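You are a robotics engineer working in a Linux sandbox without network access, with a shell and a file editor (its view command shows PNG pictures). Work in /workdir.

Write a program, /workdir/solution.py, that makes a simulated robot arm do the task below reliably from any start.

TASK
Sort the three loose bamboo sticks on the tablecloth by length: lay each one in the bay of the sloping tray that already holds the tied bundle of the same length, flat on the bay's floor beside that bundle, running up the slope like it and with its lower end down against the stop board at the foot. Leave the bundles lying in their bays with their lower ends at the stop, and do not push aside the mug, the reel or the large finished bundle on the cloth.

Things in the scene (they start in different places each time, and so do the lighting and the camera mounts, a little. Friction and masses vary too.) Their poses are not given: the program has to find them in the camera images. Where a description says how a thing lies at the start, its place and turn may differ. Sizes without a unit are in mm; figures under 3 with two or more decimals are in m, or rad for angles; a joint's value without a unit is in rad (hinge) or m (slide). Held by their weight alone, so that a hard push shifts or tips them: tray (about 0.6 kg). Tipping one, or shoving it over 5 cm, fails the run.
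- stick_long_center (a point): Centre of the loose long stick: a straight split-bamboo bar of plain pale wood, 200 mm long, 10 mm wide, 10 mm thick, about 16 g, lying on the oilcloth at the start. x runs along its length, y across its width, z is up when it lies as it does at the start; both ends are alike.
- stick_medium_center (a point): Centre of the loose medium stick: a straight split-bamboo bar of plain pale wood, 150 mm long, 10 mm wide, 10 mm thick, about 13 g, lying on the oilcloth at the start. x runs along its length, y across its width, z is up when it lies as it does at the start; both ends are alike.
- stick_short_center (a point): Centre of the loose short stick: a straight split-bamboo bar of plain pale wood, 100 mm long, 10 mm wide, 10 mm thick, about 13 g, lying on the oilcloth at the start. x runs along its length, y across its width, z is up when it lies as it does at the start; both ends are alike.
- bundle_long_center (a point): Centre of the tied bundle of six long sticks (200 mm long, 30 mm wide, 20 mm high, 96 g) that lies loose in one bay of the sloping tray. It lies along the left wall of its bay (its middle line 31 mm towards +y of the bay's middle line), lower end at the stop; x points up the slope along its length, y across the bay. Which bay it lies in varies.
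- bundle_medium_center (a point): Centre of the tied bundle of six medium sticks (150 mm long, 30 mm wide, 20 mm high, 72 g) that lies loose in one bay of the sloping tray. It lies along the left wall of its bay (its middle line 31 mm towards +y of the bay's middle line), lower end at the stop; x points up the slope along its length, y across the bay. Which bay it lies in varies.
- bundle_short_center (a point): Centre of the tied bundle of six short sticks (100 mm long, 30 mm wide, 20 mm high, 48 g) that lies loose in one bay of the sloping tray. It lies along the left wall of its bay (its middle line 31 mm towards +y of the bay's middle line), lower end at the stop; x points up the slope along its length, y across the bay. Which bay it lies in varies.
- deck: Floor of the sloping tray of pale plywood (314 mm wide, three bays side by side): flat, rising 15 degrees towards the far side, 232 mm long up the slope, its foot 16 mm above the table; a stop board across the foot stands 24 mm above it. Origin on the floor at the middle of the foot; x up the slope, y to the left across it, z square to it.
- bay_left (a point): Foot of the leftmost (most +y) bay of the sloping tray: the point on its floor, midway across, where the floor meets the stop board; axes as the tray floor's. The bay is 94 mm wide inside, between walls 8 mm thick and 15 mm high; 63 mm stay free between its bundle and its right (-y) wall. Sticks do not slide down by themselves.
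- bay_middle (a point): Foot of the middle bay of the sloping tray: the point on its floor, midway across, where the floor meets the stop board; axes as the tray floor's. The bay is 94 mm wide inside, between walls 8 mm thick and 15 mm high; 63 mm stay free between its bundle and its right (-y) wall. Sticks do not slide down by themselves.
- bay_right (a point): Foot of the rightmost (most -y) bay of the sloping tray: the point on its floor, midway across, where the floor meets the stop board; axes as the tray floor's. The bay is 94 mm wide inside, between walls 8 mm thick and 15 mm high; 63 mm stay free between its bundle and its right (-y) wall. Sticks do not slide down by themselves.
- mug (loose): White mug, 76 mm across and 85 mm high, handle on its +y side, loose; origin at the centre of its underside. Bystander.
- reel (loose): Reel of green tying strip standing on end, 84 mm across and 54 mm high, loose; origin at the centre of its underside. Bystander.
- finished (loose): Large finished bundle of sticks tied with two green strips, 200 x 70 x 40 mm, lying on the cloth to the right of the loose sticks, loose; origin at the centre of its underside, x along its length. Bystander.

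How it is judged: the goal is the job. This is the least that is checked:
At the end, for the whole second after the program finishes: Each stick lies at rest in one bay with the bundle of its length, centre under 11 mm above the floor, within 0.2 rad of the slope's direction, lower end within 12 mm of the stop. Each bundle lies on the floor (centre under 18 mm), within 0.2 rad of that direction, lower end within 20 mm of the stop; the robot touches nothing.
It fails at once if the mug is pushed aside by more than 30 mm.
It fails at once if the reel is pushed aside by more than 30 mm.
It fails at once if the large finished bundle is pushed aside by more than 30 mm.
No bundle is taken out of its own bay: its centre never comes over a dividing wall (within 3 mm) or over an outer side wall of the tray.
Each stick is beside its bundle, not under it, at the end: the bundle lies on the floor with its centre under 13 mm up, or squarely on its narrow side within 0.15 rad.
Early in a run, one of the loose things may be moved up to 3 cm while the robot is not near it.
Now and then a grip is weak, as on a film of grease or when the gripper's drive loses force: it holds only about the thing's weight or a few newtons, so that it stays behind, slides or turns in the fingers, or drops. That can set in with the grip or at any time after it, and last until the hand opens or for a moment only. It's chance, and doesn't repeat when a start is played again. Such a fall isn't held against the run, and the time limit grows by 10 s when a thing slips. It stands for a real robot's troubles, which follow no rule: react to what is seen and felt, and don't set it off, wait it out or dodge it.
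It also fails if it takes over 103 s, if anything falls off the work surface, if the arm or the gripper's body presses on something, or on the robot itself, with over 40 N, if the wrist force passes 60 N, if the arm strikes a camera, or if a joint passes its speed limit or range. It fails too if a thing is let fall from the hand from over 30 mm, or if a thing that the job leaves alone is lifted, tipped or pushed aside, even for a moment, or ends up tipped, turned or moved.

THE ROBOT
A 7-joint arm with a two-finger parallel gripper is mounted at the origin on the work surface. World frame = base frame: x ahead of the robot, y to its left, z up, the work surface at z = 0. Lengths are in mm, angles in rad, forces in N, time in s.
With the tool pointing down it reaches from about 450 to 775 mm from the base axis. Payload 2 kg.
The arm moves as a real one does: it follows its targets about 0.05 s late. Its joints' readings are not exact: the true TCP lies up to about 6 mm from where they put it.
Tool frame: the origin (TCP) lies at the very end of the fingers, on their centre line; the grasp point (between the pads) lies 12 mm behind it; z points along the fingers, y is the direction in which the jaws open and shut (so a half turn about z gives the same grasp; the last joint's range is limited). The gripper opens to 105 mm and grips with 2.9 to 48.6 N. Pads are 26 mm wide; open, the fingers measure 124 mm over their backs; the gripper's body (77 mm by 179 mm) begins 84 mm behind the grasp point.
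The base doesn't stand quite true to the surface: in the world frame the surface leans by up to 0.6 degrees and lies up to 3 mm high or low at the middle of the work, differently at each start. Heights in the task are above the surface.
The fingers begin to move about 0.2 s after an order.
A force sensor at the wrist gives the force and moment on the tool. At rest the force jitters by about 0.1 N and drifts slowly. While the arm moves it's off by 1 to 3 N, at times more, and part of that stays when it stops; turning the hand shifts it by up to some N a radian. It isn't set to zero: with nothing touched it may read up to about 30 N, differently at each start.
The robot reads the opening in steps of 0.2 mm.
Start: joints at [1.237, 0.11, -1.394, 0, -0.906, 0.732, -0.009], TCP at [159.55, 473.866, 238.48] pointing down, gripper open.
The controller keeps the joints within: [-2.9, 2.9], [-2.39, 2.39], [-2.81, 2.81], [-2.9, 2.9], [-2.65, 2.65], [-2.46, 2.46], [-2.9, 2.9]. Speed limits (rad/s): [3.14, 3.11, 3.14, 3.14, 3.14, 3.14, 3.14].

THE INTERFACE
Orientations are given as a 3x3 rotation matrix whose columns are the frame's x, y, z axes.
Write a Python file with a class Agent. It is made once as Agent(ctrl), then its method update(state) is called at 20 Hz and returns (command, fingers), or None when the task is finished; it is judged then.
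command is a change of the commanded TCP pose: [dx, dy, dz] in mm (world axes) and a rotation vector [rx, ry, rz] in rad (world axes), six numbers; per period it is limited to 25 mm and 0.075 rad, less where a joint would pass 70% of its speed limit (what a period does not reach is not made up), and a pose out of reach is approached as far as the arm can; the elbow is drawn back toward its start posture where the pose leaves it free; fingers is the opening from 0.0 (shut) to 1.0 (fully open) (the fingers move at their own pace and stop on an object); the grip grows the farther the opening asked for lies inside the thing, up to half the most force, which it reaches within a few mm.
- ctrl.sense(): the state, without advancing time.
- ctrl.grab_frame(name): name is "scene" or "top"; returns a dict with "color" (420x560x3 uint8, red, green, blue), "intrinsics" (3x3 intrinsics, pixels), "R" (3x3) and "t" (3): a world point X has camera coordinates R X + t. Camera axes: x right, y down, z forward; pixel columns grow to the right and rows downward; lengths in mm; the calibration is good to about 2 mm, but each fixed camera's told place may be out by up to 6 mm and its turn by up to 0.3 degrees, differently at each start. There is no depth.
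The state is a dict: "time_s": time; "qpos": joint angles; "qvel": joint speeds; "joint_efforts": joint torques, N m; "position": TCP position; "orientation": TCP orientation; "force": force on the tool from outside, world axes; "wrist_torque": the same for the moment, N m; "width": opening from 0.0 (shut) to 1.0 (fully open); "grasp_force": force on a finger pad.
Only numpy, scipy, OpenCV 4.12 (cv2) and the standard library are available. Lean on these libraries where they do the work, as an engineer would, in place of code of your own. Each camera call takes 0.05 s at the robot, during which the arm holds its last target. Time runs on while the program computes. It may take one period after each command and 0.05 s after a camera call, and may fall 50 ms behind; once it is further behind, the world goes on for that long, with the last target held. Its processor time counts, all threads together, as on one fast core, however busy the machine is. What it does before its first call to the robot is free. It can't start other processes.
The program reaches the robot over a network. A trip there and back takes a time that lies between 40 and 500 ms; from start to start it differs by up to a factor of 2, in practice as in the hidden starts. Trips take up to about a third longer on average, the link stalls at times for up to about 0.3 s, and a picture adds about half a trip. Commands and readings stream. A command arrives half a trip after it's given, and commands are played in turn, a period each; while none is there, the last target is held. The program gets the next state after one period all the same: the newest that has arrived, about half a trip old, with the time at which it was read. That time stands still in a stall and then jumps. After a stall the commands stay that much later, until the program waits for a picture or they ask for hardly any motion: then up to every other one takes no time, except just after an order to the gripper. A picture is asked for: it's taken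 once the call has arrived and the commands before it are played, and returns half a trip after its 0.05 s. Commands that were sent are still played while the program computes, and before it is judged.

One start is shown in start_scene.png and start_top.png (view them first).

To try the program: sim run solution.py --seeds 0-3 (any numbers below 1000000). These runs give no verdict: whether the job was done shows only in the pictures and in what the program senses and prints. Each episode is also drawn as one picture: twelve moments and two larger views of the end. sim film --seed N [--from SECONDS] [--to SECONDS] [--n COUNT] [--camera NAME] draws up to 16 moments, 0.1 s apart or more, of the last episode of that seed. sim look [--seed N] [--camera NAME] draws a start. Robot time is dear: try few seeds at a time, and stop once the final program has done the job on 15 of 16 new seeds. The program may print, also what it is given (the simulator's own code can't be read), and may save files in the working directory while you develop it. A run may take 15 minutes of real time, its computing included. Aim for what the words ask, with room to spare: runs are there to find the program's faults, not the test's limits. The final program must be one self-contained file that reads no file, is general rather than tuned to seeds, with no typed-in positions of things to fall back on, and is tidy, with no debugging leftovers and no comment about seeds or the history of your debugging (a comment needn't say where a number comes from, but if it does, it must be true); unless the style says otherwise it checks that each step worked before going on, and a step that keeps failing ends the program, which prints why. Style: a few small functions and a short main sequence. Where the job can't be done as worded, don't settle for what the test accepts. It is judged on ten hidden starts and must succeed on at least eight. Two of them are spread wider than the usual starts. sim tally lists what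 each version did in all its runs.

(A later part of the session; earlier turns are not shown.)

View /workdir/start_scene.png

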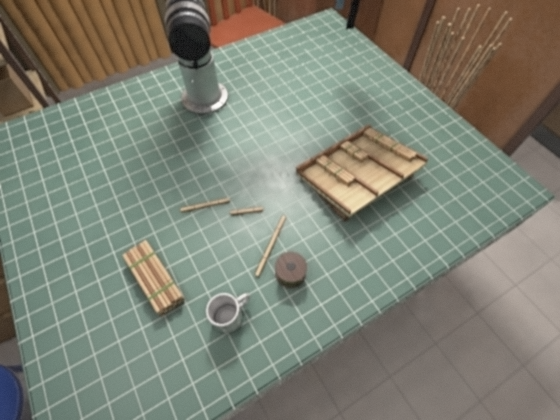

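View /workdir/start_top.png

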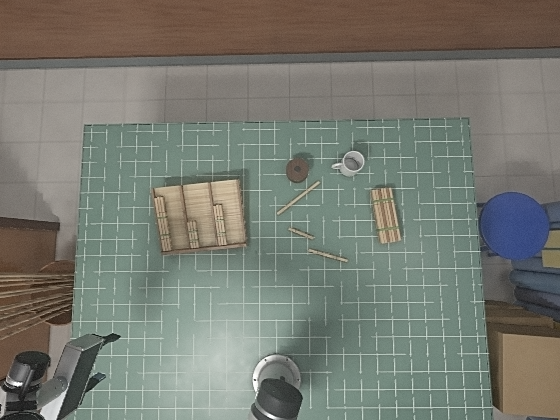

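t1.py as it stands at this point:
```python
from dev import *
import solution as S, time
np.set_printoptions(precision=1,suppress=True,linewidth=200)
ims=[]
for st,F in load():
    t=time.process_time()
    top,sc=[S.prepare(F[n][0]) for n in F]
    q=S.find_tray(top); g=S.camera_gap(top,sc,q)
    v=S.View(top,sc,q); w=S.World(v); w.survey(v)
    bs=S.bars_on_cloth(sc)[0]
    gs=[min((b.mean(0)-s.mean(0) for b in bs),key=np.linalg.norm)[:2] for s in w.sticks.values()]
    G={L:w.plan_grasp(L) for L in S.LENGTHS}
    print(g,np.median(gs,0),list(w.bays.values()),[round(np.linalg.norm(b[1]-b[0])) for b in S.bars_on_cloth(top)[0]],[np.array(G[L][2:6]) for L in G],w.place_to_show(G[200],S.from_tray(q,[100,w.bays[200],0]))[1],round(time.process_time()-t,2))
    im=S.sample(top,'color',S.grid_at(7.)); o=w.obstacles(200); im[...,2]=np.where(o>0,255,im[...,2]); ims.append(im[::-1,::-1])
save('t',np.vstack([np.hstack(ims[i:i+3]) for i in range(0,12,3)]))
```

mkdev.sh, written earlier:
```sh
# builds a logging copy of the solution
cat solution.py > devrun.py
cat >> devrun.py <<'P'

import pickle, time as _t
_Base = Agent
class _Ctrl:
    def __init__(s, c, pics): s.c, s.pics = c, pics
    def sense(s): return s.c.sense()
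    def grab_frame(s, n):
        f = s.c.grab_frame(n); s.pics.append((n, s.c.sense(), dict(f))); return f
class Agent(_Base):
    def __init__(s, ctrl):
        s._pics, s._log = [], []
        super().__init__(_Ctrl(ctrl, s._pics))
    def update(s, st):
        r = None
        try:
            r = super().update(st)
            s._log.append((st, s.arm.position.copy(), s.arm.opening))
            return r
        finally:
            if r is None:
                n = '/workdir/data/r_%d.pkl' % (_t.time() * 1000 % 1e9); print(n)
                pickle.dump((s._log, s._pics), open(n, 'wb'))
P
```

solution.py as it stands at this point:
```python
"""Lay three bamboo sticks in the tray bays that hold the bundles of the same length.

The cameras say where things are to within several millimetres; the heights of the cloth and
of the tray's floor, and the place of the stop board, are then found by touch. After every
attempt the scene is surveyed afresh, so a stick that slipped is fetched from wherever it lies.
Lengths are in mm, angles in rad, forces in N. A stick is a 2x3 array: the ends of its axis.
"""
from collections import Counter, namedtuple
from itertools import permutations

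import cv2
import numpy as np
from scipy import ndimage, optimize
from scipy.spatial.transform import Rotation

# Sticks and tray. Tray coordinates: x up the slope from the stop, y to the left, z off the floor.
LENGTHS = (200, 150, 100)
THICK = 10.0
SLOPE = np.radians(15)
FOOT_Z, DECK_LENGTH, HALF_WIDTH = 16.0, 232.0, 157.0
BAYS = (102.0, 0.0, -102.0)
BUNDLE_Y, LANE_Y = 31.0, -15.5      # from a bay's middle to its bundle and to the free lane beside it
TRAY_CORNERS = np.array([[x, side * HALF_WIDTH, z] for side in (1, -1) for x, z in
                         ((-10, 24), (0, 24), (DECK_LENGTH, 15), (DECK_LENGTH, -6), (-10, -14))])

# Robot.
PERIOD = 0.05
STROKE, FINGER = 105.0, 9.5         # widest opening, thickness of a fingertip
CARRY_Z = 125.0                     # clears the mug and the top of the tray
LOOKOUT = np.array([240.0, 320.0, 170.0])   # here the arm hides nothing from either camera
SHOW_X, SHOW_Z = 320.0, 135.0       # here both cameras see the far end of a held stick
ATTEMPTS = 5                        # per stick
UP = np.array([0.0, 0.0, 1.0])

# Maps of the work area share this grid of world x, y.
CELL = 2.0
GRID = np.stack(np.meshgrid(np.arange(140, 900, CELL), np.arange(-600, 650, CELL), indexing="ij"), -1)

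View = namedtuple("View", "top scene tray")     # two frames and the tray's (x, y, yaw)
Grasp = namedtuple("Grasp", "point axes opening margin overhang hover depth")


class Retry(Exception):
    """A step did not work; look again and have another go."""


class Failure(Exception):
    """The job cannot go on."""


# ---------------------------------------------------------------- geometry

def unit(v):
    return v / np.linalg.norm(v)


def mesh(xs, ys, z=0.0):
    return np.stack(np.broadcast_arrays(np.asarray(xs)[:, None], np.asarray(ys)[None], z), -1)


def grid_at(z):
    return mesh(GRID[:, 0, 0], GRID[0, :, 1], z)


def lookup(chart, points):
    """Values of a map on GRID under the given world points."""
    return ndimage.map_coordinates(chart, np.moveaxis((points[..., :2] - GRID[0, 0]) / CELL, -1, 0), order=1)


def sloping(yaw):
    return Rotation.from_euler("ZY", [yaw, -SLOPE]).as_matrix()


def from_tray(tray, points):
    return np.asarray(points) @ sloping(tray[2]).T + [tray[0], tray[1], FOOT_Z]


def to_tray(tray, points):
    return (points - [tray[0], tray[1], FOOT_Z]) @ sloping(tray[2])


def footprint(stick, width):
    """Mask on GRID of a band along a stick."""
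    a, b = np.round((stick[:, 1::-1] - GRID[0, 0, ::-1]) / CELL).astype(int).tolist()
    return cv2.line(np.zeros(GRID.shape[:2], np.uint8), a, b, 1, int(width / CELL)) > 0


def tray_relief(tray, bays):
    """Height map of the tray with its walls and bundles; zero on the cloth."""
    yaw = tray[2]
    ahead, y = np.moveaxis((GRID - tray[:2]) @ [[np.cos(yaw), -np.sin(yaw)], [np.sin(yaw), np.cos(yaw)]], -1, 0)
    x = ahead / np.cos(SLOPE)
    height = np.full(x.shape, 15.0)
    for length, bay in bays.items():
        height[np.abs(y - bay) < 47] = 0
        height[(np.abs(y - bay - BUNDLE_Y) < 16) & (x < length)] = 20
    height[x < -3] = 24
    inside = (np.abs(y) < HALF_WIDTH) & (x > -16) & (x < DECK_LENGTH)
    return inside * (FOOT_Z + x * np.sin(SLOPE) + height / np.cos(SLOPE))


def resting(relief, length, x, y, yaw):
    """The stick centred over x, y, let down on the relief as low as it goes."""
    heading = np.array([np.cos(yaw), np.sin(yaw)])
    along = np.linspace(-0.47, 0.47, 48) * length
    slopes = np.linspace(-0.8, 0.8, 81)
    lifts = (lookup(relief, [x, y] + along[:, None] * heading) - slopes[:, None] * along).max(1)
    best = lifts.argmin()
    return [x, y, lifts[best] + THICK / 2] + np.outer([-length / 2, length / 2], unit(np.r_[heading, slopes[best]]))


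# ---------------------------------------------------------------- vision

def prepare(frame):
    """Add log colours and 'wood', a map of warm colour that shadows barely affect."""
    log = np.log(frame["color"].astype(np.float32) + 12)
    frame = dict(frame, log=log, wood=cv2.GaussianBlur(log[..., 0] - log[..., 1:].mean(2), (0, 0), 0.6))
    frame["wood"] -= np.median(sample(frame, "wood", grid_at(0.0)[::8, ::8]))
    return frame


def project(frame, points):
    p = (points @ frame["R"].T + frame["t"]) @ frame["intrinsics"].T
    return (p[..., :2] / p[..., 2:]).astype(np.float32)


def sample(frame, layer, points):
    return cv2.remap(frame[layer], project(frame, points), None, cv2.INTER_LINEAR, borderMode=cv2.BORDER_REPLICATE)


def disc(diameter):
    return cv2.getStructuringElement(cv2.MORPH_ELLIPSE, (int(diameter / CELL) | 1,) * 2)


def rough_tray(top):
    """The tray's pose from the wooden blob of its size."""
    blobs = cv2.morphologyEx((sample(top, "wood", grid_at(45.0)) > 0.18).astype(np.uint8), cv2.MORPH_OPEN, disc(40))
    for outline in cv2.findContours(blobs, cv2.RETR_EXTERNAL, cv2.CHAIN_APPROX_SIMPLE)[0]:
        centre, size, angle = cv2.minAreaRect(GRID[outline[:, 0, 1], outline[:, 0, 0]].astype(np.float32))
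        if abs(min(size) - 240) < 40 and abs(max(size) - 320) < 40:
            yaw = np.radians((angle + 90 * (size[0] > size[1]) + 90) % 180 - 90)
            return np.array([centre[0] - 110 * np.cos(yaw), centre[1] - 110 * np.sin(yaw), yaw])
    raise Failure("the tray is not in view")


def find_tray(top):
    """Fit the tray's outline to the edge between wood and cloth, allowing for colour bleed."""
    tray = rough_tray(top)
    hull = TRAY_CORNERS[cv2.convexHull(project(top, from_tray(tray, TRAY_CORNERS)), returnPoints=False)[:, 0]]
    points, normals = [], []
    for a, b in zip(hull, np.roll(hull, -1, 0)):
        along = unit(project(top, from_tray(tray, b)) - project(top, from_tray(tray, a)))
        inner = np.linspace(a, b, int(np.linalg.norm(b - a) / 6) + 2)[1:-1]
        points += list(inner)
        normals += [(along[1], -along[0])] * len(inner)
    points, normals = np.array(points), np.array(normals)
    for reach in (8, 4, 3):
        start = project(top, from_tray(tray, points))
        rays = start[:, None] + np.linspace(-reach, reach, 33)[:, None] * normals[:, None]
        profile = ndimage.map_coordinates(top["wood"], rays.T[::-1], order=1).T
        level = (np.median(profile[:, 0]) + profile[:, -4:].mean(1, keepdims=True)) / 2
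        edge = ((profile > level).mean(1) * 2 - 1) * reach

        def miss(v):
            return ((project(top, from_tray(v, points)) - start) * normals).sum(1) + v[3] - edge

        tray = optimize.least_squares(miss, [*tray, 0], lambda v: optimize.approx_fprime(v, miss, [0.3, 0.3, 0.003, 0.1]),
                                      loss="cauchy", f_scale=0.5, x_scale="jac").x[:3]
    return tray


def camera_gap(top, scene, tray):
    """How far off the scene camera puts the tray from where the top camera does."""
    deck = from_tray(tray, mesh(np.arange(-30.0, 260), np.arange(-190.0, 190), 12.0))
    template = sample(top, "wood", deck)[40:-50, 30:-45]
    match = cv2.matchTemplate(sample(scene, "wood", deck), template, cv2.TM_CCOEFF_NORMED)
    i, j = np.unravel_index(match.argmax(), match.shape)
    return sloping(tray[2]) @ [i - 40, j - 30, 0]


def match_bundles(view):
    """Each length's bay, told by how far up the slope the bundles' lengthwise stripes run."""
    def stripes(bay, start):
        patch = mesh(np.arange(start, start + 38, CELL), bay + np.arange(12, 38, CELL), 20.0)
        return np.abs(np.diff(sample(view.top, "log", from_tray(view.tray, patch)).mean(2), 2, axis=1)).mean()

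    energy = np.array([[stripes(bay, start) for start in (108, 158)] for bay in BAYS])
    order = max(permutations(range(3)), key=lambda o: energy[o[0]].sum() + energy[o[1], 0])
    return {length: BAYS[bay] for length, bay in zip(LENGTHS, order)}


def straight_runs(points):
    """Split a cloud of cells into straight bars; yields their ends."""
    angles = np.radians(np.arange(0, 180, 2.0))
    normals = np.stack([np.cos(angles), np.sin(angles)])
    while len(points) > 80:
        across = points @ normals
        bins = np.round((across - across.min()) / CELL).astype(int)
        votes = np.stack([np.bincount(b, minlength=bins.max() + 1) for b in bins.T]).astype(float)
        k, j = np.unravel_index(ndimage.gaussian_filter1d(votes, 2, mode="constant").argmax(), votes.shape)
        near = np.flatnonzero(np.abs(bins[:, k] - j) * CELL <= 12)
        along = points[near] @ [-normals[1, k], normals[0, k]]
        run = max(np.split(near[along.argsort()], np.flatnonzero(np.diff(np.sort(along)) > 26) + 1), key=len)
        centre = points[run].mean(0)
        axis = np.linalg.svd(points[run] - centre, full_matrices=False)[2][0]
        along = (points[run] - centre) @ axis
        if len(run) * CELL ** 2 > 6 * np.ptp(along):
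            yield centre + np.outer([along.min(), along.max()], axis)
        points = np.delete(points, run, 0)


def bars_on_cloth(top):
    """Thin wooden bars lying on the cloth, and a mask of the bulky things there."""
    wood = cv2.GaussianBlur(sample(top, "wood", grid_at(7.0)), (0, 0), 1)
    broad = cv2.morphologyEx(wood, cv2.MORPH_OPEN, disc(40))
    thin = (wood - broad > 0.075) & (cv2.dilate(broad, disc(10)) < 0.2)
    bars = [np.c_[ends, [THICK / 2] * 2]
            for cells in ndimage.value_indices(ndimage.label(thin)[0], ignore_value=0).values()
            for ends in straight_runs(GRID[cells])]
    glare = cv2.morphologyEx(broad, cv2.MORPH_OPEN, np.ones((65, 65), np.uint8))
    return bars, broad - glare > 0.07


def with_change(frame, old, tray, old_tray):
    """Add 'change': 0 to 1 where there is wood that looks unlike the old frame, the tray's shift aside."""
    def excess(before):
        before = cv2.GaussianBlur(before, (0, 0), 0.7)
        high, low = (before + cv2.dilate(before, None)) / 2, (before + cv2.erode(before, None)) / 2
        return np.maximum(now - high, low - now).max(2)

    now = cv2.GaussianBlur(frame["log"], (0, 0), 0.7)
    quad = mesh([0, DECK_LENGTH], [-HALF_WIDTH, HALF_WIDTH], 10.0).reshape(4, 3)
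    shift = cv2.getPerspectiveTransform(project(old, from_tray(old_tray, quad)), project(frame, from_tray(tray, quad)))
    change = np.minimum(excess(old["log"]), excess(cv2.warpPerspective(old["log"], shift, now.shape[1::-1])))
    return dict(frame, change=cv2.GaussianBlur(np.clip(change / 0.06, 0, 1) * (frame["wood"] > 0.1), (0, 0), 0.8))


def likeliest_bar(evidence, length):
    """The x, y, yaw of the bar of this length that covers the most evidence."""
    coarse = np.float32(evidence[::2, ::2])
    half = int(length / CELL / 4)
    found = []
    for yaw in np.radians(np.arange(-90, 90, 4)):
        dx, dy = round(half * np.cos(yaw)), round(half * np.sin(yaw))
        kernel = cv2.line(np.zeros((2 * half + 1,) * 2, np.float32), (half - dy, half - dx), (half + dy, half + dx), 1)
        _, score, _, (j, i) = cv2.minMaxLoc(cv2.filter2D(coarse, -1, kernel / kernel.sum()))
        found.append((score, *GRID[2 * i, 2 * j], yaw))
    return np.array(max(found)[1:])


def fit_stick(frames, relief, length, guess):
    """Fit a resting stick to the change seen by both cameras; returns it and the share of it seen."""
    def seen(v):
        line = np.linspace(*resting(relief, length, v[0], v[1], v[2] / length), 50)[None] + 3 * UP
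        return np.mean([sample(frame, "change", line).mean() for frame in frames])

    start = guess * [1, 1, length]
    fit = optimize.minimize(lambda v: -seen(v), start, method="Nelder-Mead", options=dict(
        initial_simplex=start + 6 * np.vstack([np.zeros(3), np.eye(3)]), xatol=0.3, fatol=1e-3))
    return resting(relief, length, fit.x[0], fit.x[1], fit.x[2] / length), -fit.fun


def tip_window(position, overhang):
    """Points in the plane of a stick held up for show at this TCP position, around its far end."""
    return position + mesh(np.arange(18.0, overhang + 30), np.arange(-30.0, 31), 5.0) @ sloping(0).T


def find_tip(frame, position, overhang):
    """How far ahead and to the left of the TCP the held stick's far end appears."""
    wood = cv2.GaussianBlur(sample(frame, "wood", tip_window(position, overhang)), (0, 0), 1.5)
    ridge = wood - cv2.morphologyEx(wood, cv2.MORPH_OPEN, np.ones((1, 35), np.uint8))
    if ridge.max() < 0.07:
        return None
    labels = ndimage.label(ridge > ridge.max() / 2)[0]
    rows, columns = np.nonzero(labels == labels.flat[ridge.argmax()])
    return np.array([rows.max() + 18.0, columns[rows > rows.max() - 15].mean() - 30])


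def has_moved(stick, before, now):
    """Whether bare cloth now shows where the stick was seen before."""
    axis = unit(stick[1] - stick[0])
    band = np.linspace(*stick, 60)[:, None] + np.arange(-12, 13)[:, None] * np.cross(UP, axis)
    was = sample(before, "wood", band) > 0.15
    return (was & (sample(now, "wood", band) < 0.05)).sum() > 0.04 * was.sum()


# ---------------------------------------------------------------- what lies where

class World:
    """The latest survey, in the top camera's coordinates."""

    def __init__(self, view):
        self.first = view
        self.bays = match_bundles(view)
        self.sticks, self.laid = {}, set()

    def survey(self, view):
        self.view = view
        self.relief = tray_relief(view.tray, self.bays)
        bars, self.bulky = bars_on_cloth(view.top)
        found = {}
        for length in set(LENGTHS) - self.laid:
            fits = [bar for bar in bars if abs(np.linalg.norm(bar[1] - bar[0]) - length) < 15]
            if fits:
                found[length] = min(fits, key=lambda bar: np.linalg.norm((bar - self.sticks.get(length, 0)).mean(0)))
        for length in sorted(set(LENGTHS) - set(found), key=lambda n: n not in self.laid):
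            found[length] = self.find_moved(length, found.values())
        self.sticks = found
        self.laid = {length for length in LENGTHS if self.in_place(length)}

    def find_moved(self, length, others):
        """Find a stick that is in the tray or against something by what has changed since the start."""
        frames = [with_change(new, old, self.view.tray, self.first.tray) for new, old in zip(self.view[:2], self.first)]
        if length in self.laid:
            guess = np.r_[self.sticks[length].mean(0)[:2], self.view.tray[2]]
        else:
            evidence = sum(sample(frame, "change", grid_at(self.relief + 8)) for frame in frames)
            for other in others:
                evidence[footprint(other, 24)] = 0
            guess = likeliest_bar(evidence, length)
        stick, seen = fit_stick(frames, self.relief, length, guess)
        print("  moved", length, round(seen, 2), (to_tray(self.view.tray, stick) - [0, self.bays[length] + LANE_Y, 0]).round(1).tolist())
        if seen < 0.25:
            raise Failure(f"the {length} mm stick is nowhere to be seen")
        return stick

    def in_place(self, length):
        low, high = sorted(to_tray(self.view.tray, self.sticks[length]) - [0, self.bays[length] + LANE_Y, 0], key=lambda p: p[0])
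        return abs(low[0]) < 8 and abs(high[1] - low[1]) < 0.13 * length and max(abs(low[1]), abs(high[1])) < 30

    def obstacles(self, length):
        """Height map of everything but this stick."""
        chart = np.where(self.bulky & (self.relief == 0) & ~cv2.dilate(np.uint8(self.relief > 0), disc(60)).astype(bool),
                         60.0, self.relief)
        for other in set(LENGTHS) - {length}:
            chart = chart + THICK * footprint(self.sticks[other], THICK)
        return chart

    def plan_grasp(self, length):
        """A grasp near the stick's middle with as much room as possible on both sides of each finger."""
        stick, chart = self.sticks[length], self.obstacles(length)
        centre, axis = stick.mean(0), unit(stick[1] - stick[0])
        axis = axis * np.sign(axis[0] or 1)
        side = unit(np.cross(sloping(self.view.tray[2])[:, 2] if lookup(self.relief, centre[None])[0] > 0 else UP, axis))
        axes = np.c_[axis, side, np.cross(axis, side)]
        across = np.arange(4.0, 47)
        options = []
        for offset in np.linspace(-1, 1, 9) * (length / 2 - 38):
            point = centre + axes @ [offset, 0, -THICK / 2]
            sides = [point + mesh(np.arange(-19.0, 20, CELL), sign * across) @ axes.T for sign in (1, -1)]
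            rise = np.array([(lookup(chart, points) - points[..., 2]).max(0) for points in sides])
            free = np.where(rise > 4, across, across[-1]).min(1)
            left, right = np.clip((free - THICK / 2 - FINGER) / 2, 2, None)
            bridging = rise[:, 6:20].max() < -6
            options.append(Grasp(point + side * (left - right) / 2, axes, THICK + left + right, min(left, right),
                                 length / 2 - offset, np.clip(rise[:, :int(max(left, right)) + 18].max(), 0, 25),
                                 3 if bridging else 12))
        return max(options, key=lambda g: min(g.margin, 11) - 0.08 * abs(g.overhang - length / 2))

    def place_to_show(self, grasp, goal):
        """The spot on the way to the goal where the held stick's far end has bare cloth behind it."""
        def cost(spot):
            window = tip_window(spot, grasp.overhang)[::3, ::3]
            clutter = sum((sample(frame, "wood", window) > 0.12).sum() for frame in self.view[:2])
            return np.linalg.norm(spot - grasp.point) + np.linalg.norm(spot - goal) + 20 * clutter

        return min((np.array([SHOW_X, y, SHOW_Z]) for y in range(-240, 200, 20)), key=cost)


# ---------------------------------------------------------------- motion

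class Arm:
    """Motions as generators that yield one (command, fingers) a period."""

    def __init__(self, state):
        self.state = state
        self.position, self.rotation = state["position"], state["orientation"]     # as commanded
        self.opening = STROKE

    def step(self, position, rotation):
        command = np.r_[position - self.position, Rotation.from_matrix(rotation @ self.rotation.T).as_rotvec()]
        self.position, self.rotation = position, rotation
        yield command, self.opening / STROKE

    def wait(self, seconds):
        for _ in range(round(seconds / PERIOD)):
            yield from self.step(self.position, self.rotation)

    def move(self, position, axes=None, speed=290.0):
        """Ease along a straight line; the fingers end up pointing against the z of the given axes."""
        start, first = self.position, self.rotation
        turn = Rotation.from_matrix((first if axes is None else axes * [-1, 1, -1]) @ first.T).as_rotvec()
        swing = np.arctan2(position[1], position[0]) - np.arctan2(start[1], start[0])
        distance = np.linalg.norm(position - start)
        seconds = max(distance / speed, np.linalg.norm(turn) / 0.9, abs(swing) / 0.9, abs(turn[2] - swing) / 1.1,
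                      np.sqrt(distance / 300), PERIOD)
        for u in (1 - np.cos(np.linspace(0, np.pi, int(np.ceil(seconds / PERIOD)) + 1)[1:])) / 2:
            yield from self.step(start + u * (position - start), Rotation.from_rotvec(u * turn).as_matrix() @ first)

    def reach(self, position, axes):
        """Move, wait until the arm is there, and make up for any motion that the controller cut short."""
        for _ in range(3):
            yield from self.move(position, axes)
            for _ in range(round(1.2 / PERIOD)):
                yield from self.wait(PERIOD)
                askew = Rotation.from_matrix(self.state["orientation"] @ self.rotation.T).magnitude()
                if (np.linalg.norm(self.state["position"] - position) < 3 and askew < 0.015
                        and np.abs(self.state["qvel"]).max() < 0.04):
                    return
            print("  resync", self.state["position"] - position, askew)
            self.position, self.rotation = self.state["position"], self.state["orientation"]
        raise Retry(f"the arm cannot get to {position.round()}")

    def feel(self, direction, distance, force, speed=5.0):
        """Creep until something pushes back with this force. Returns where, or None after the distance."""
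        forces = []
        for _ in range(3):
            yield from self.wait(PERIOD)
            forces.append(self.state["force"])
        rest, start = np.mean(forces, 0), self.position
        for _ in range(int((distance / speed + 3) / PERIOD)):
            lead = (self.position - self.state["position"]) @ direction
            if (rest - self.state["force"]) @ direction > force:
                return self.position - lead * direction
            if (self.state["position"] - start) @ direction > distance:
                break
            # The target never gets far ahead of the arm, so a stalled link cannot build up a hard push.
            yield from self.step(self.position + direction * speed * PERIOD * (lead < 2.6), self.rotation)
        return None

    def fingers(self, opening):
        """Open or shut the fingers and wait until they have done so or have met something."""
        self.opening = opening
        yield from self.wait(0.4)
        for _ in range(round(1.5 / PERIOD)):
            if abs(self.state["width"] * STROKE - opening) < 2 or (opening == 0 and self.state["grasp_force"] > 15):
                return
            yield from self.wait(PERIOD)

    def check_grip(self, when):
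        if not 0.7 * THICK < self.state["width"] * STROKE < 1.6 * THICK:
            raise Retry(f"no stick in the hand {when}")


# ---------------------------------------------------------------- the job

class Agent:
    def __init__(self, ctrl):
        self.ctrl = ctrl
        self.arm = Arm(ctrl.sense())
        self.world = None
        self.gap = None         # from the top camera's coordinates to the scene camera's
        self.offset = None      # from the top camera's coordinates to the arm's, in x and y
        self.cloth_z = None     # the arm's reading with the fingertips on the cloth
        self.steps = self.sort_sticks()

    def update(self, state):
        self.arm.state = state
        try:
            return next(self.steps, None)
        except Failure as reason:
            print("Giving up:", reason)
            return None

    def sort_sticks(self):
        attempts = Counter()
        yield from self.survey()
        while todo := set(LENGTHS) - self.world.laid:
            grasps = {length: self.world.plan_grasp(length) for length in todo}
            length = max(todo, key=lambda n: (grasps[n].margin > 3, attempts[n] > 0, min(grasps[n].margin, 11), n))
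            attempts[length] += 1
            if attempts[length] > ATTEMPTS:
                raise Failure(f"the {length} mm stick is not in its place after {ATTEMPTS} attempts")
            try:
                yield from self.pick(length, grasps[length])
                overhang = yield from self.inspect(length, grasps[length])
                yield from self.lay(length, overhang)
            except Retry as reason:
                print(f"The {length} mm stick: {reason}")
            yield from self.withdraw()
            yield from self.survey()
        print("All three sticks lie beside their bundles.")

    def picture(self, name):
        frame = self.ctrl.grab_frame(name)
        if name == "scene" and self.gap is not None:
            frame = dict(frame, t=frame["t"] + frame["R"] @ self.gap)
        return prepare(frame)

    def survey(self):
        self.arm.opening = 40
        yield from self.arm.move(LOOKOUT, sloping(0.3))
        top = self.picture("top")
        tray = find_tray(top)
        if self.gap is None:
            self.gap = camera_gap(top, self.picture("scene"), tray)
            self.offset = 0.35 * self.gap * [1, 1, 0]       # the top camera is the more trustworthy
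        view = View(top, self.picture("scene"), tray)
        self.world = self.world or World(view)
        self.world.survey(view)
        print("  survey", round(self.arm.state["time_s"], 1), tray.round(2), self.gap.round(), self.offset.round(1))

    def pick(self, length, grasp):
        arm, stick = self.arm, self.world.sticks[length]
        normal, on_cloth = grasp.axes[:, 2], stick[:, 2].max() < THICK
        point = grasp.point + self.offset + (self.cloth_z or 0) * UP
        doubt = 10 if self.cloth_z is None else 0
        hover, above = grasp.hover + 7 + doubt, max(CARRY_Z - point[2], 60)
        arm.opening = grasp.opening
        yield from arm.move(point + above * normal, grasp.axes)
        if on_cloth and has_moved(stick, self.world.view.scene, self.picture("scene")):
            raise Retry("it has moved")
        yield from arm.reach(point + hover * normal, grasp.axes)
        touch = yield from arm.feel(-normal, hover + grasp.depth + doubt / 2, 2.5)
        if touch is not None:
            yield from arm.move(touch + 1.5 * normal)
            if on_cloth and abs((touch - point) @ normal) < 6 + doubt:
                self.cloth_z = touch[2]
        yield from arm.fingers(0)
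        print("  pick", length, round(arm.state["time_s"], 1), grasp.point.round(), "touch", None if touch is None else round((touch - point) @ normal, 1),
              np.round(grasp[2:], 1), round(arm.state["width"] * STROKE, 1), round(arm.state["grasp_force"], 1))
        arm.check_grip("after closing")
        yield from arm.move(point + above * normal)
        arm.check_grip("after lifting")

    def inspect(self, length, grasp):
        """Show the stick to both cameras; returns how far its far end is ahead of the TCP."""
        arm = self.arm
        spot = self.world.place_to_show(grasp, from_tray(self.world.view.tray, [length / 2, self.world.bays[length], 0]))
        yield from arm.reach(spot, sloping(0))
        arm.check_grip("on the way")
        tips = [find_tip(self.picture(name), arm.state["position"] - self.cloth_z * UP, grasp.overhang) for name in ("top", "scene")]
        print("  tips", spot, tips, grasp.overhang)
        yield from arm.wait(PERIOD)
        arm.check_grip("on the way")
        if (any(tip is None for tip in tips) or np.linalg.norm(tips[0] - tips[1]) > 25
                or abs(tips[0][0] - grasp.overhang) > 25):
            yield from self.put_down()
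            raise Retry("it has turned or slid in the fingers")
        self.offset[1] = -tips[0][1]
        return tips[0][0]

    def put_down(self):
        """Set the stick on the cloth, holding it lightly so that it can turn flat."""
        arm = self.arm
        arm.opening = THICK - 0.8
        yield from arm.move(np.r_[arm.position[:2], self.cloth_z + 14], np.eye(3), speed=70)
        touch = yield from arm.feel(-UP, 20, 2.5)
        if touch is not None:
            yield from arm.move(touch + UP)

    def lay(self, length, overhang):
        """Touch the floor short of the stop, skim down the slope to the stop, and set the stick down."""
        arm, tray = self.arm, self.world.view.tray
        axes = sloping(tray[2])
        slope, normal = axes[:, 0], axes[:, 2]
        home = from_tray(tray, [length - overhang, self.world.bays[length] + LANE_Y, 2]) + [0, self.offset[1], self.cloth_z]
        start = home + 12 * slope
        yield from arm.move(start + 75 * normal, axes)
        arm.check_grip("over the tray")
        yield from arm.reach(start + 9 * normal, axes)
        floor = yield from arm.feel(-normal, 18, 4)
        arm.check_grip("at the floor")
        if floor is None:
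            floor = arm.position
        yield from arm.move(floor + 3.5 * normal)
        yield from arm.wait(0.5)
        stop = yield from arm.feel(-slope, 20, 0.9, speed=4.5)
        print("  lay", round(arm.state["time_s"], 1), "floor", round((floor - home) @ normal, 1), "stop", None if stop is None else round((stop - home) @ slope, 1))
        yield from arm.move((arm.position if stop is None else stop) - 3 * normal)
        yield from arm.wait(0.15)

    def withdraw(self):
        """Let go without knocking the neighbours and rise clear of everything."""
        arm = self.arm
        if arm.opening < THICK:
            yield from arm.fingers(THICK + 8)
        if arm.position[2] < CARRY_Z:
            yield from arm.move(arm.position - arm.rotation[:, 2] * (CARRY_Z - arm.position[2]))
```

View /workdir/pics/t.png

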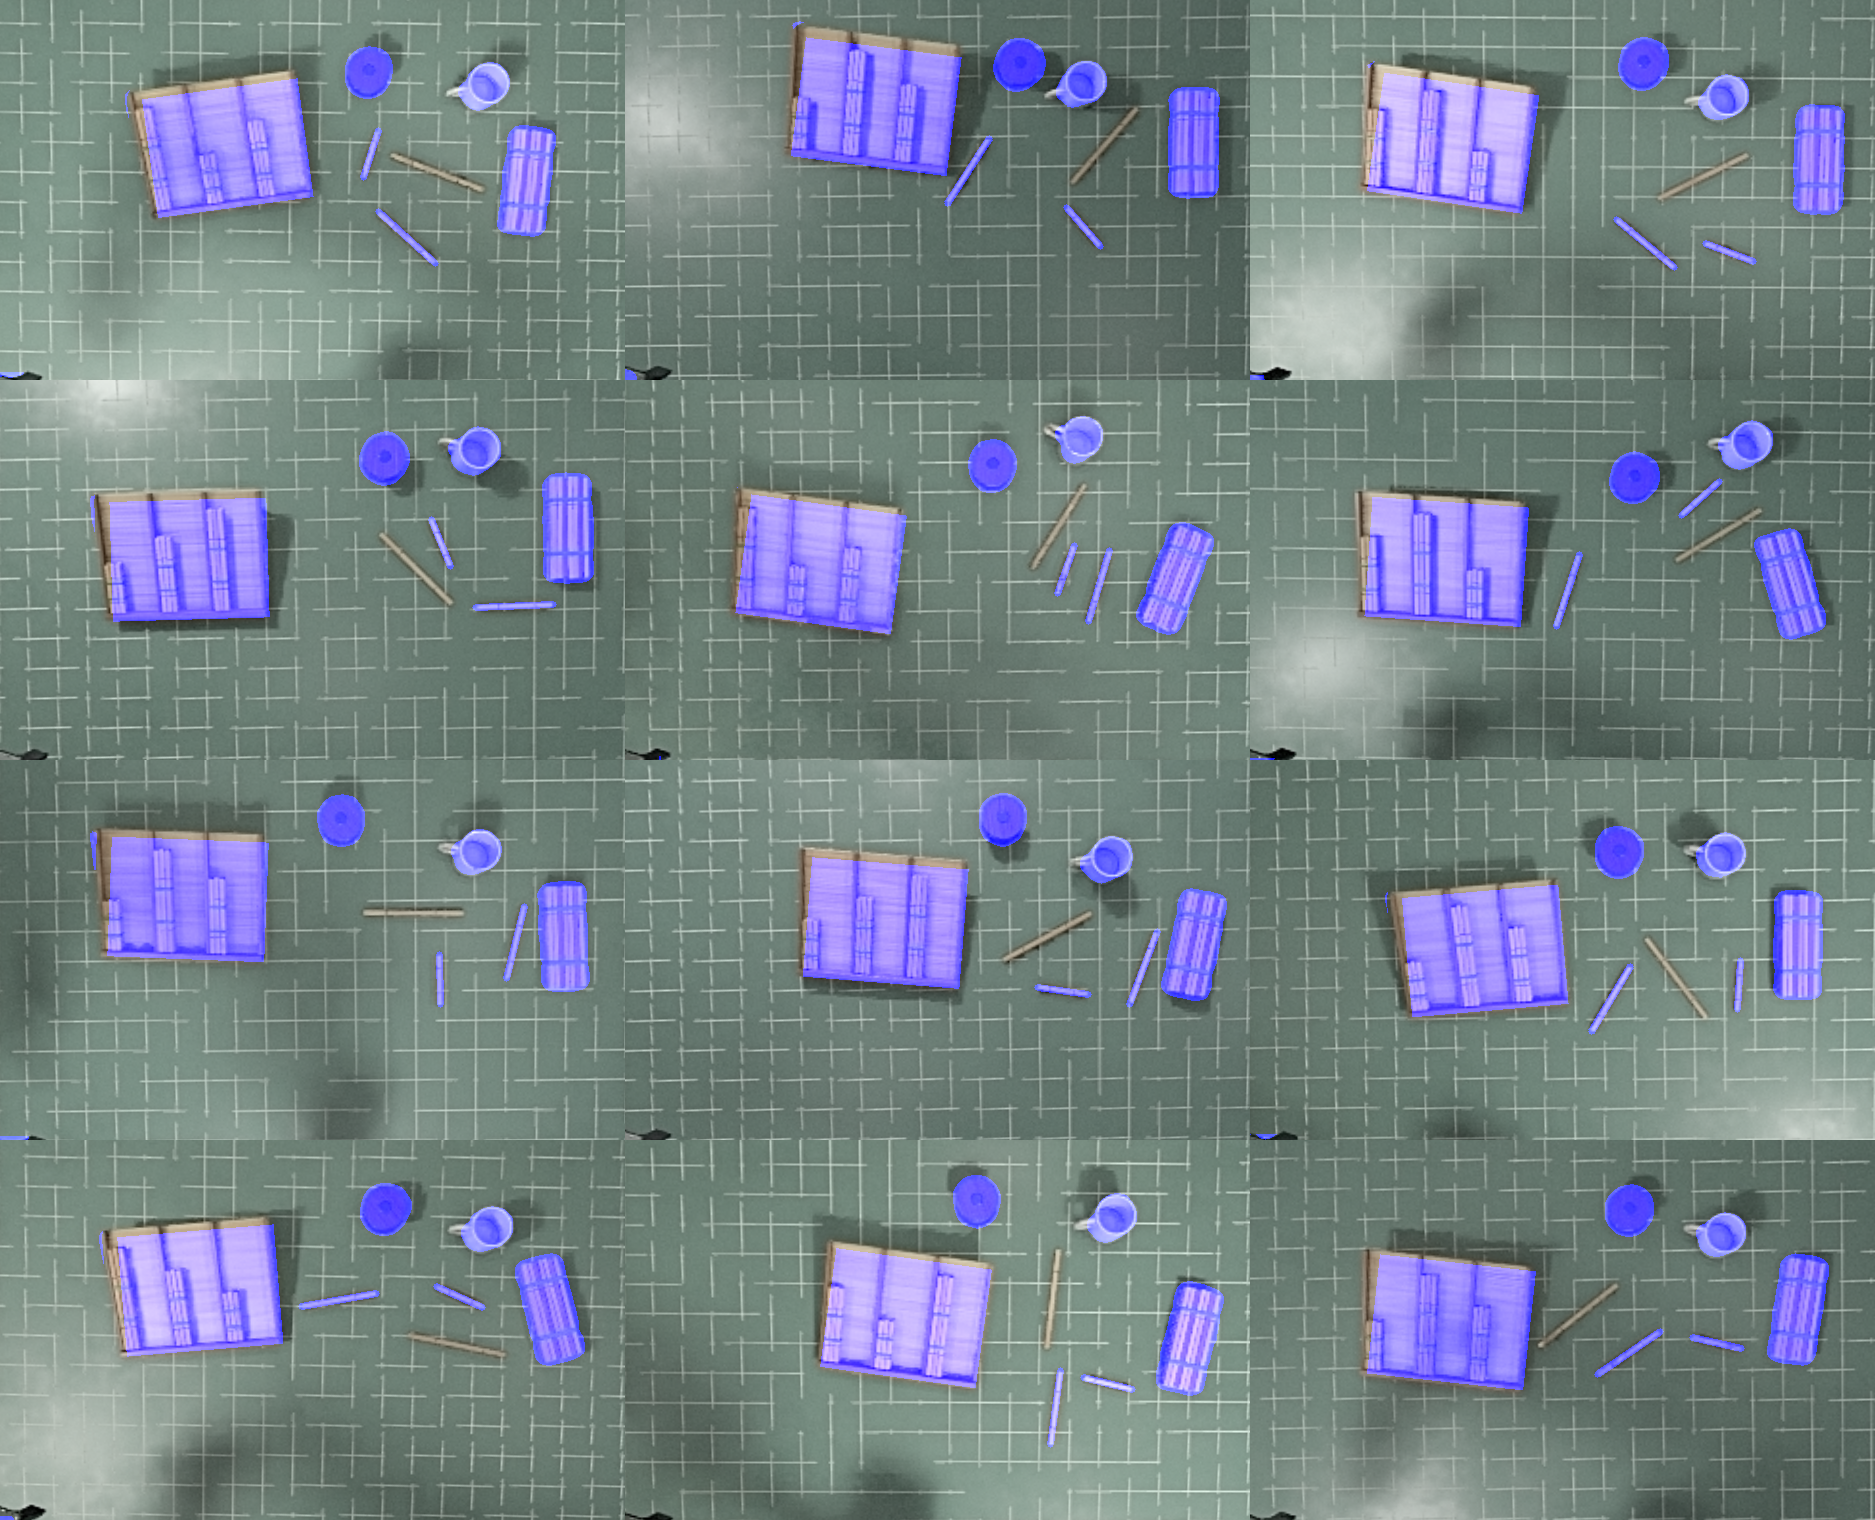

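```bash
cd /workdir; python3 - <<'E'
s=open('solution.py').read()
a=s.index('def bars_on_cloth'); b=s.index('def with_change')
s=s[:a]+'''def scan_cloth(top):
    """The thin wooden bars lying on the cloth, and a mask of all the other things standing on it."""
    wood = cv2.GaussianBlur(sample(top, "wood", grid_at(7.0)), (0, 0), 1)
    broad = cv2.morphologyEx(wood, cv2.MORPH_OPEN, disc(40))
    glare = cv2.morphologyEx(broad, cv2.MORPH_OPEN, np.ones((65, 65), np.uint8))
    thin = (wood - broad > 0.075) & (cv2.dilate(broad, disc(10)) < 0.2) & (broad - glare < 0.1)
    bars = [np.c_[ends, [THICK / 2] * 2]
            for cells in ndimage.value_indices(ndimage.label(thin)[0], ignore_value=0).values()
            for ends in straight_runs(GRID[cells])]
    things = wood - glare > 0.07
    for bar in bars:
        things &= ~footprint(bar, 28)
    return bars, things | (broad - glare > 0.07)


'''+s[b:]
s=s.replace('bars, self.bulky = bars_on_cloth(view.top)','bars, self.things = scan_cloth(view.top)')
s=s.replace('''- length) < 15]
            if fits:
                found[length] = min(fits, key=lambda bar: np.linalg.norm((bar - self.sticks.get(length, 0)).mean(0)))
''','''- length) < 22]
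            last = self.sticks.get(length)
            if fits:
                found[length] = min(fits, key=lambda bar: 0 if last is None else np.linalg.norm((bar - last).mean(0)))
            elif last is not None and on_cloth(last) and not has_moved(last, before.top, view.top):
                found[length] = last
''').replace('''        self.view = view
        self.relief''','''        before, self.view = self.view, view
        self.relief''').replace("self.first = view","self.first = self.view = view")
s=s.replace('''        chart = np.where(self.bulky & (self.relief == 0) & ~cv2.dilate(np.uint8(self.relief > 0), disc(60)).astype(bool),
                         60.0, self.relief)
''','''        tray_or_own = (cv2.dilate(self.relief, disc(80)) > 0) | footprint(self.sticks[length], 24)
        chart = np.where(self.things & ~tray_or_own, 60.0, self.relief)
''').replace("cv2.dilate(self.relief, disc(80))","cv2.dilate(self.relief, np.ones((35, 35)))")
s=s.replace('''def tray_relief''','''def on_cloth(stick):
    return stick[:, 2].max() < THICK


def tray_relief''').replace("normal, on_cloth = grasp.axes[:, 2], stick[:, 2].max() < THICK","normal = grasp.axes[:, 2]").replace("if on_cloth and","if on_cloth(stick) and")
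s=s.replace('''    was = sample(before, "wood", band) > 0.15
''','''    wood = sample(before, "wood", band)
    was = wood > 0.7 * np.median(wood.max(1))
''').replace('''band) < 0.05)).sum()''','''band) < 0.35 * wood)).sum()''')
open('solution.py','w').write(s)
E
sed -i 's/bars_on_cloth/scan_cloth/g' t1.py; python3 t1.py | cut -c1-200;  mkdir -p old; mv data/r_* old; sh mkdev.sh; sim run devrun.py --seeds 2-5
```

```text
[ 12.8 -15.4   2.8] [ 7.  -9.1] [102.0, -102.0, 0.0] [155, 198, 99] [array([41.5, 15.8, 84.5,  0. ]), array([41.5, 15.8, 75. ,  0. ]), array([34. ,  8.2, 50. , 10. ])] 40.0 0.47
[-2.6  2.4 -0.8] [-5.7  3.7] [0.0, -102.0, 102.0] [104, 155, 207] [array([ 27.8,   2. , 100. ,  25. ]), array([33.5,  7.8, 93.5, 25. ]), array([27.8,  2. , 50. , 25. ])] -100.0 0.44
[-12.    4.8  -3.4] [-13.2  -1.1] [0.0, 102.0, -102.0] [151, 103, 200] [array([ 41.5,  15.8, 100. ,   0. ]), array([41.5, 15.8, 75. ,  0. ]), array([27.8,  2. , 50. , 25. ])] -20.0 0.38
[ 8.7 -1.8  2.3] [2.9 3.9] [-102.0, 0.0, 102.0] [156, 202, 102] [array([41.5, 15.8, 69. ,  0. ]), array([41.5, 15.8, 75. ,  0. ]), array([14.,  2., 50., 25.])] 20.0 0.41
[-2.5  3.4 -0.8] [-1.9  0.4] [102.0, -102.0, 0.0] [148, 102, 200] [array([ 39. ,  13.2, 115.5,   0. ]), array([41.5, 15.8, 75. ,  0. ]), array([41.5, 15.8, 50. ,  0. ])] 40.0 0.39
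[-0.2 -3.   0. ] [ 3.6 -3.3] [0.0, 102.0, -102.0] [150, 200, 102] [array([ 41.5,  15.8, 100. ,   0. ]), array([41.5, 15.8, 75. ,  0. ]), array([27.8,  2. , 50. , 25. ])] -20.0 0.37
[4.9 2.8 1.3] [2.6 4.8] [0.0, -102.0, 102.0] [100, 149, 196] [array([ 41.5,  15.8, 131. ,   0. ]), array([40. , 14.2, 75. ,  0. ]), array([41.5, 15.8, 50. ,  0. ])] 40.0 0.38
[3.2 3.8 0.8] [-2.6  4.1] [-102.0, 0.0, 102.0] [156, 103, 203] [array([ 27.8,   2. , 100. ,  25. ]), array([38.5, 12.8, 75. ,  0. ]), array([41.5, 15.8, 44. ,  1.5])] -80.0 0.43
[14.2 -7.8  3.6] [8. 1.] [0.0, -102.0, 102.0] [152, 202, 99] [array([ 41.5,  15.8, 115.5,   0. ]), array([27.8,  2. , 75. , 25. ]), array([41.5, 15.8, 50. ,  0. ])] -120.0 0.41
[-8.8  1.3 -2.3] [-9.6  0.9] [102.0, 0.0, -102.0] [200, 152, 102] [array([ 41.5,  15.8, 100. ,   0. ]), array([41.5, 15.8, 93.5,  0. ]), array([41.5, 15.8, 44. ,  0. ])] 0.0 0.38
[ 9.7 -7.4  2.8] [ 4.  -2.8] [-102.0, 102.0, 0.0] [149, 101, 200] [array([ 41.5,  15.8, 100. ,   0. ]), array([41.5, 15.8, 75. ,  0. ]), array([41.5, 15.8, 50. ,  0. ])] -100.0 0.45
[4.3 3.6 1. ] [2.8 4.6] [0.0, -102.0, 102.0] [153, 101, 200] [array([ 41.5,  15.8, 131. ,   0. ]), array([41.5, 15.8, 75. ,  0. ]), array([41.5, 15.8, 47. ,  0. ])] 40.0 0.41
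seed 2: stopped at 103.01 s: out of time (103.01 s, 2.27 s of it while the program computed)
  peaks (forces smoothed over 0.04 s; joint_speed as a share of its limit): {'wrist_N': 14.46, 'joint_speed': 0.52}
  printed:
      survey 1.0 [ 5.8180e+02  1.5994e+02 -1.3000e-01] [-3.  2. -1.] [-0.9  0.8 -0. ]
      pick 150 12.8 [539. -31.   0.] touch 13.0 [33.5  7.8 93.5 25.  12. ] 0.6 2.7
    The 150 mm stick: no stick in the hand after closing
      moved 150 0.93 [[-67.5, -30.6, 6.7], [63.7, -94.4, -28.4]]
      survey 15.6 [ 5.8150e+02  1.6008e+02 -1.3000e-01] [-3.  2. -1.] [-0.9  0.8 -0. ]
      pick 150 30.5 [572. -33.   0.] touch -9.8 [31.   5.2 56.5 25.  12. ] 9.8 21.9
      tips [320.   0. 135.] [array([62.        ,  2.74193548]), array([54.        ,  7.10824742])] 56.5
      lay 41.3 floor -11.5 stop 13.6
      moved 150 0.99 [[13.5, -6.0, 5.9], [163.4, -7.6, 4.8]]
      survey 44.4 [ 5.8181e+02  1.6017e+02 -1.3000e-01] [-3.  2. -1.] [-0.9 -2.7 -0. ]
      pick 150 55.7 [651.  29.  39.] touch -8.7 [25.5  4.8 75.  15.3 12. ] 9.8 27.2
      tips [320.  40. 135.] [array([74.        ,  3.53917051]), array([64.        ,  7.44239631])] 75.0
      lay 68.5 floor -11.0 stop 1.6
      moved 150 0.98 [[1.9, -1.5, 5.9], [151.8, 1.6, 4.8]]
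      survey 71.6 [ 5.8101e+02  1.5527e+02 -1.3000e-01] [-3.  2. -1.] [-0.9 -3.5 -0. ]
      pick 200 87.4 [ 603. -315.    0.] touch -11.0 [ 27.8   2.  100.   25.   12. ] 9.8 24.7
      tips [ 320. -100.  135.] [array([100.        ,   1.06976744]), array([94.        ,  4.28994083])] 100.0
      lay 98.7 floor -11.5 stop 13.5
      moved 150 0.98 [[2.3, -1.5, 5.9], [152.3, 0.7, 4.8]]
      moved 200 0.99 [[9.6, -6.7, 6.3], [209.6, -5.1, 4.8]]
      survey 101.7 [ 5.8323e+02  1.5788e+02 -1.2000e-01] [-3.  2. -1.] [-0.9 -1.1 -0. ]
seed 3: ran (73.53 s, 2.28 s of it while the program computed)
  peaks (forces smoothed over 0.04 s; joint_speed as a share of its limit): {'wrist_N': 16.12, 'joint_speed': 0.6}
  printed:
      survey 1.0 [4.3540e+02 2.6706e+02 3.0000e-02] [ 9. -2.  2.] [ 3.1 -0.6  0. ]
      pick 200 10.2 [ 542. -162.   -0.] touch 0.7 [41.5 15.8 69.   0.  12. ] 9.8 24.3
      tips [320.  20. 135.] [array([68.        , -2.54794521]), array([69.        , -1.61352657])] 69.0
      lay 20.9 floor -2.0 stop 4.2
      moved 200 0.98 [[2.8, -11.9, 6.3], [202.7, -4.9, 4.8]]
      survey 23.4 [4.3368e+02 2.6801e+02 2.0000e-02] [ 9. -2.  2.] [3.1 2.5 0. ]
      pick 150 32.0 [ 446. -379.    0.] touch -1.3 [41.5 15.8 75.   0.  12. ] 9.8 24.3
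      tips [320. -80. 135.] [array([77.        , -2.28640777]), array([7.90000000e+01, 6.70103093e-02])] 75.0
      lay 42.9 floor -1.2 stop 4.7
      moved 200 0.98 [[4.5, -11.9, 6.3], [204.4, -5.1, 4.8]]
      moved 150 0.98 [[3.1, -10.8, 5.9], [153.0, -7.8, 4.8]]
      survey 45.2 [4.3192e+02 2.6806e+02 2.0000e-02] [ 9. -2.  2.] [3.1 2.3 0. ]
      pick 100 57.5 [ 573. -233.    0.] touch 1.7 [14.  2. 50. 25. 12.] 9.8 25.2
      tips [320. 120. 135.] [array([47.        , -2.19555556]), array([47.        , -2.66666667])] 50.0
      lay 68.3 floor -2.9 stop 6.9
      moved 200 0.98 [[2.7, -11.5, 6.3], [202.6, -5.7, 4.8]]
      moved 150 0.97 [[3.9, -10.7, 5.9], [153.9, -8.3, 4.8]]
      moved 100 0.98 [[3.9, -10.9, 5.6], [103.9, -9.9, 4.8]]
      survey 70.8 [4.3023e+02 2.6765e+02 2.0000e-02] [ 9. -2.  2.] [3.1 2.2 0. ]
    All three sticks lie beside their bundles.
    /workdir/data/r_217364632.pkl
seed 4: ran (81.73 s, 1.68 s of it while the program computed)
  peaks (forces smoothed over 0.04 s; joint_speed as a share of its limit): {'wrist_N': 15.36, 'joint_speed': 0.44}
  printed:
      survey 1.1 [ 4.2702e+02  2.7060e+02 -1.3000e-01] [-2.  3. -1.] [-0.9  1.2 -0. ]
    The 200 mm stick: it has moved
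      survey 6.6 [ 4.2698e+02  2.7064e+02 -1.3000e-01] [-2.  3. -1.] [-0.9  1.2 -0. ]
    The 200 mm stick: it has moved
      survey 11.7 [ 4.2694e+02  2.7063e+02 -1.4000e-01] [-2.  3. -1.] [-0.9  1.2 -0. ]
      pick 200 19.1 [ 584. -193.   -0.] touch 7.2 [ 41.5  15.8 115.5   0.   12. ] 9.8 24.9
      tips [320.  40. 135.] [array([123.        ,   1.12663755]), array([132.        ,  -7.46601942])] 115.5
      lay 29.0 floor -0.9 stop 6.5
      moved 200 0.97 [[9.3, -8.9, 6.3], [209.2, -4.5, 4.8]]
      survey 31.2 [ 4.2642e+02  2.7047e+02 -1.3000e-01] [-2.  3. -1.] [-0.9 -1.1 -0. ]
      pick 200 40.7 [542. 339.  45.] touch -2.9 [ 25.5   4.8 100.   15.1  12. ] 9.8 30.4
      tips [320.  40. 135.] [array([94.   ,  2.115]), array([91.        ,  1.43925234])] 100.0
      lay 52.8 floor -4.0 stop 2.1
      moved 200 0.96 [[11.2, -9.0, 6.3], [211.2, -5.0, 4.8]]
      survey 55.1 [ 4.2544e+02  2.7049e+02 -1.3000e-01] [-2.  3. -1.] [-0.9 -2.1 -0. ]
      pick 200 64.7 [542. 339.  45.] touch -2.8 [ 26.    4.8 100.   17.3  12. ] 9.8 25.2
      tips [320.  40. 135.] [array([91.        ,  2.62926829]), array([89.        ,  1.24257426])] 100.0
      lay 77.1 floor -3.9 stop 0.8
      moved 200 0.95 [[13.7, -8.0, 6.3], [213.7, -5.8, 4.8]]
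      survey 79.4 [ 4.2322e+02  2.6971e+02 -1.2000e-01] [-2.  3. -1.] [-0.9 -2.6 -0. ]
    Giving up: the 200 mm stick is not in its place after 5 attempts
    /workdir/data/r_217382644.pkl
seed 5: stopped at 113.01 s: out of time (113.01 s, 2.54 s of it while the program computed)
  peaks (forces smoothed over 0.04 s; joint_speed as a share of its limit): {'wrist_N': 17.13, 'joint_speed': 0.5}
  printed:
      survey 1.0 [ 4.3087e+02  2.6254e+02 -7.0000e-02] [-0. -3.  0.] [-0.1 -1.   0. ]
      pick 200 11.0 [ 588. -288.    0.] touch 1.3 [ 41.5  15.8 100.    0.   12. ] 9.8 24.4
      tips [320. -20. 135.] [array([104.        ,   3.63013699]), array([110.        ,   1.72850679])] 100.0
      lay 22.0 floor 1.3 stop 2.2
      moved 200 0.96 [[9.1, -12.4, 6.3], [209.0, -5.4, 4.8]]
      survey 24.3 [ 4.2954e+02  2.6312e+02 -7.0000e-02] [-0. -3.  0.] [-0.1 -3.6  0. ]
      pick 200 33.8 [533. 236.  45.] touch 2.9 [ 25.    3.2 100.   20.1  12. ] 9.8 24.5
      tips [320. -40. 135.] [array([92.        ,  2.35406699]), array([95.        ,  0.77777778])] 100.0
      lay 45.1 floor 1.7 stop -0.4
      moved 200 0.95 [[9.7, -5.2, 6.3], [209.6, -1.5, 4.8]]
      survey 47.5 [ 4.2650e+02  2.5985e+02 -7.0000e-02] [-0. -3.  0.] [-0.1 -2.4  0. ]
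      pick 200 56.2 [531. 235.  45.] touch 2.8 [ 25.5   6.2 100.   15.1  12. ] 9.8 25.7
      tips [320. -40. 135.] [array([91.        ,  2.54807692]), array([86.        ,  4.57831325])] 100.0
      lay 67.3 floor 1.0 stop -0.8
      moved 200 0.94 [[10.9, -2.0, 6.3], [210.9, 1.9, 4.8]]
      survey 69.7 [ 4.2708e+02  2.5307e+02 -7.0000e-02] [-0. -3.  0.] [-0.1 -2.5  0. ]
      pick 200 75.8 [533. 229.  45.] touch 2.8 [ 26.    7.8 100.    3.8  12. ] 9.8 24.5
      tips [320. -40. 135.] [array([90.        ,  2.45728643]), array([94.        ,  0.77717391])] 100.0
      lay 87.3 floor 1.6 stop -0.8
      moved 200 0.9 [[5.9, -4.3, 6.3], [205.9, -0.9, 4.8]]
      survey 89.7 [ 4.2302e+02  2.5171e+02 -8.0000e-02] [-0. -3.  0.] [-0.1 -2.5  0. ]
      pick 150 96.3 [496.  -1.  -0.] touch 1.5 [41.5 15.8 75.   0.  12. ] 9.8 24.5
      tips [320.  40. 135.] [array([74.        ,  4.27699531]), array([75.        ,  3.24571429])] 75.0
      lay 107.3 floor 0.8 stop 1.1
      moved 200 0.9 [[7.3, -5.2, 6.3], [207.2, 0.1, 4.8]]
      moved 150 0.9 [[4.8, -7.2, 5.9], [154.8, -5.6, 4.8]]
      survey 109.6 [ 4.2195e+02  2.5176e+02 -8.0000e-02] [-0. -3.  0.] [-0.1 -4.3  0. ]
seed 2 drawn, picture: /workdir/pics/film_19_2.png
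seed 3 drawn, picture: /workdir/pics/film_19_3.png
seed 4 drawn, picture: /workdir/pics/film_19_4.png
seed 5 drawn, picture: /workdir/pics/film_19_5.png
4 run
```

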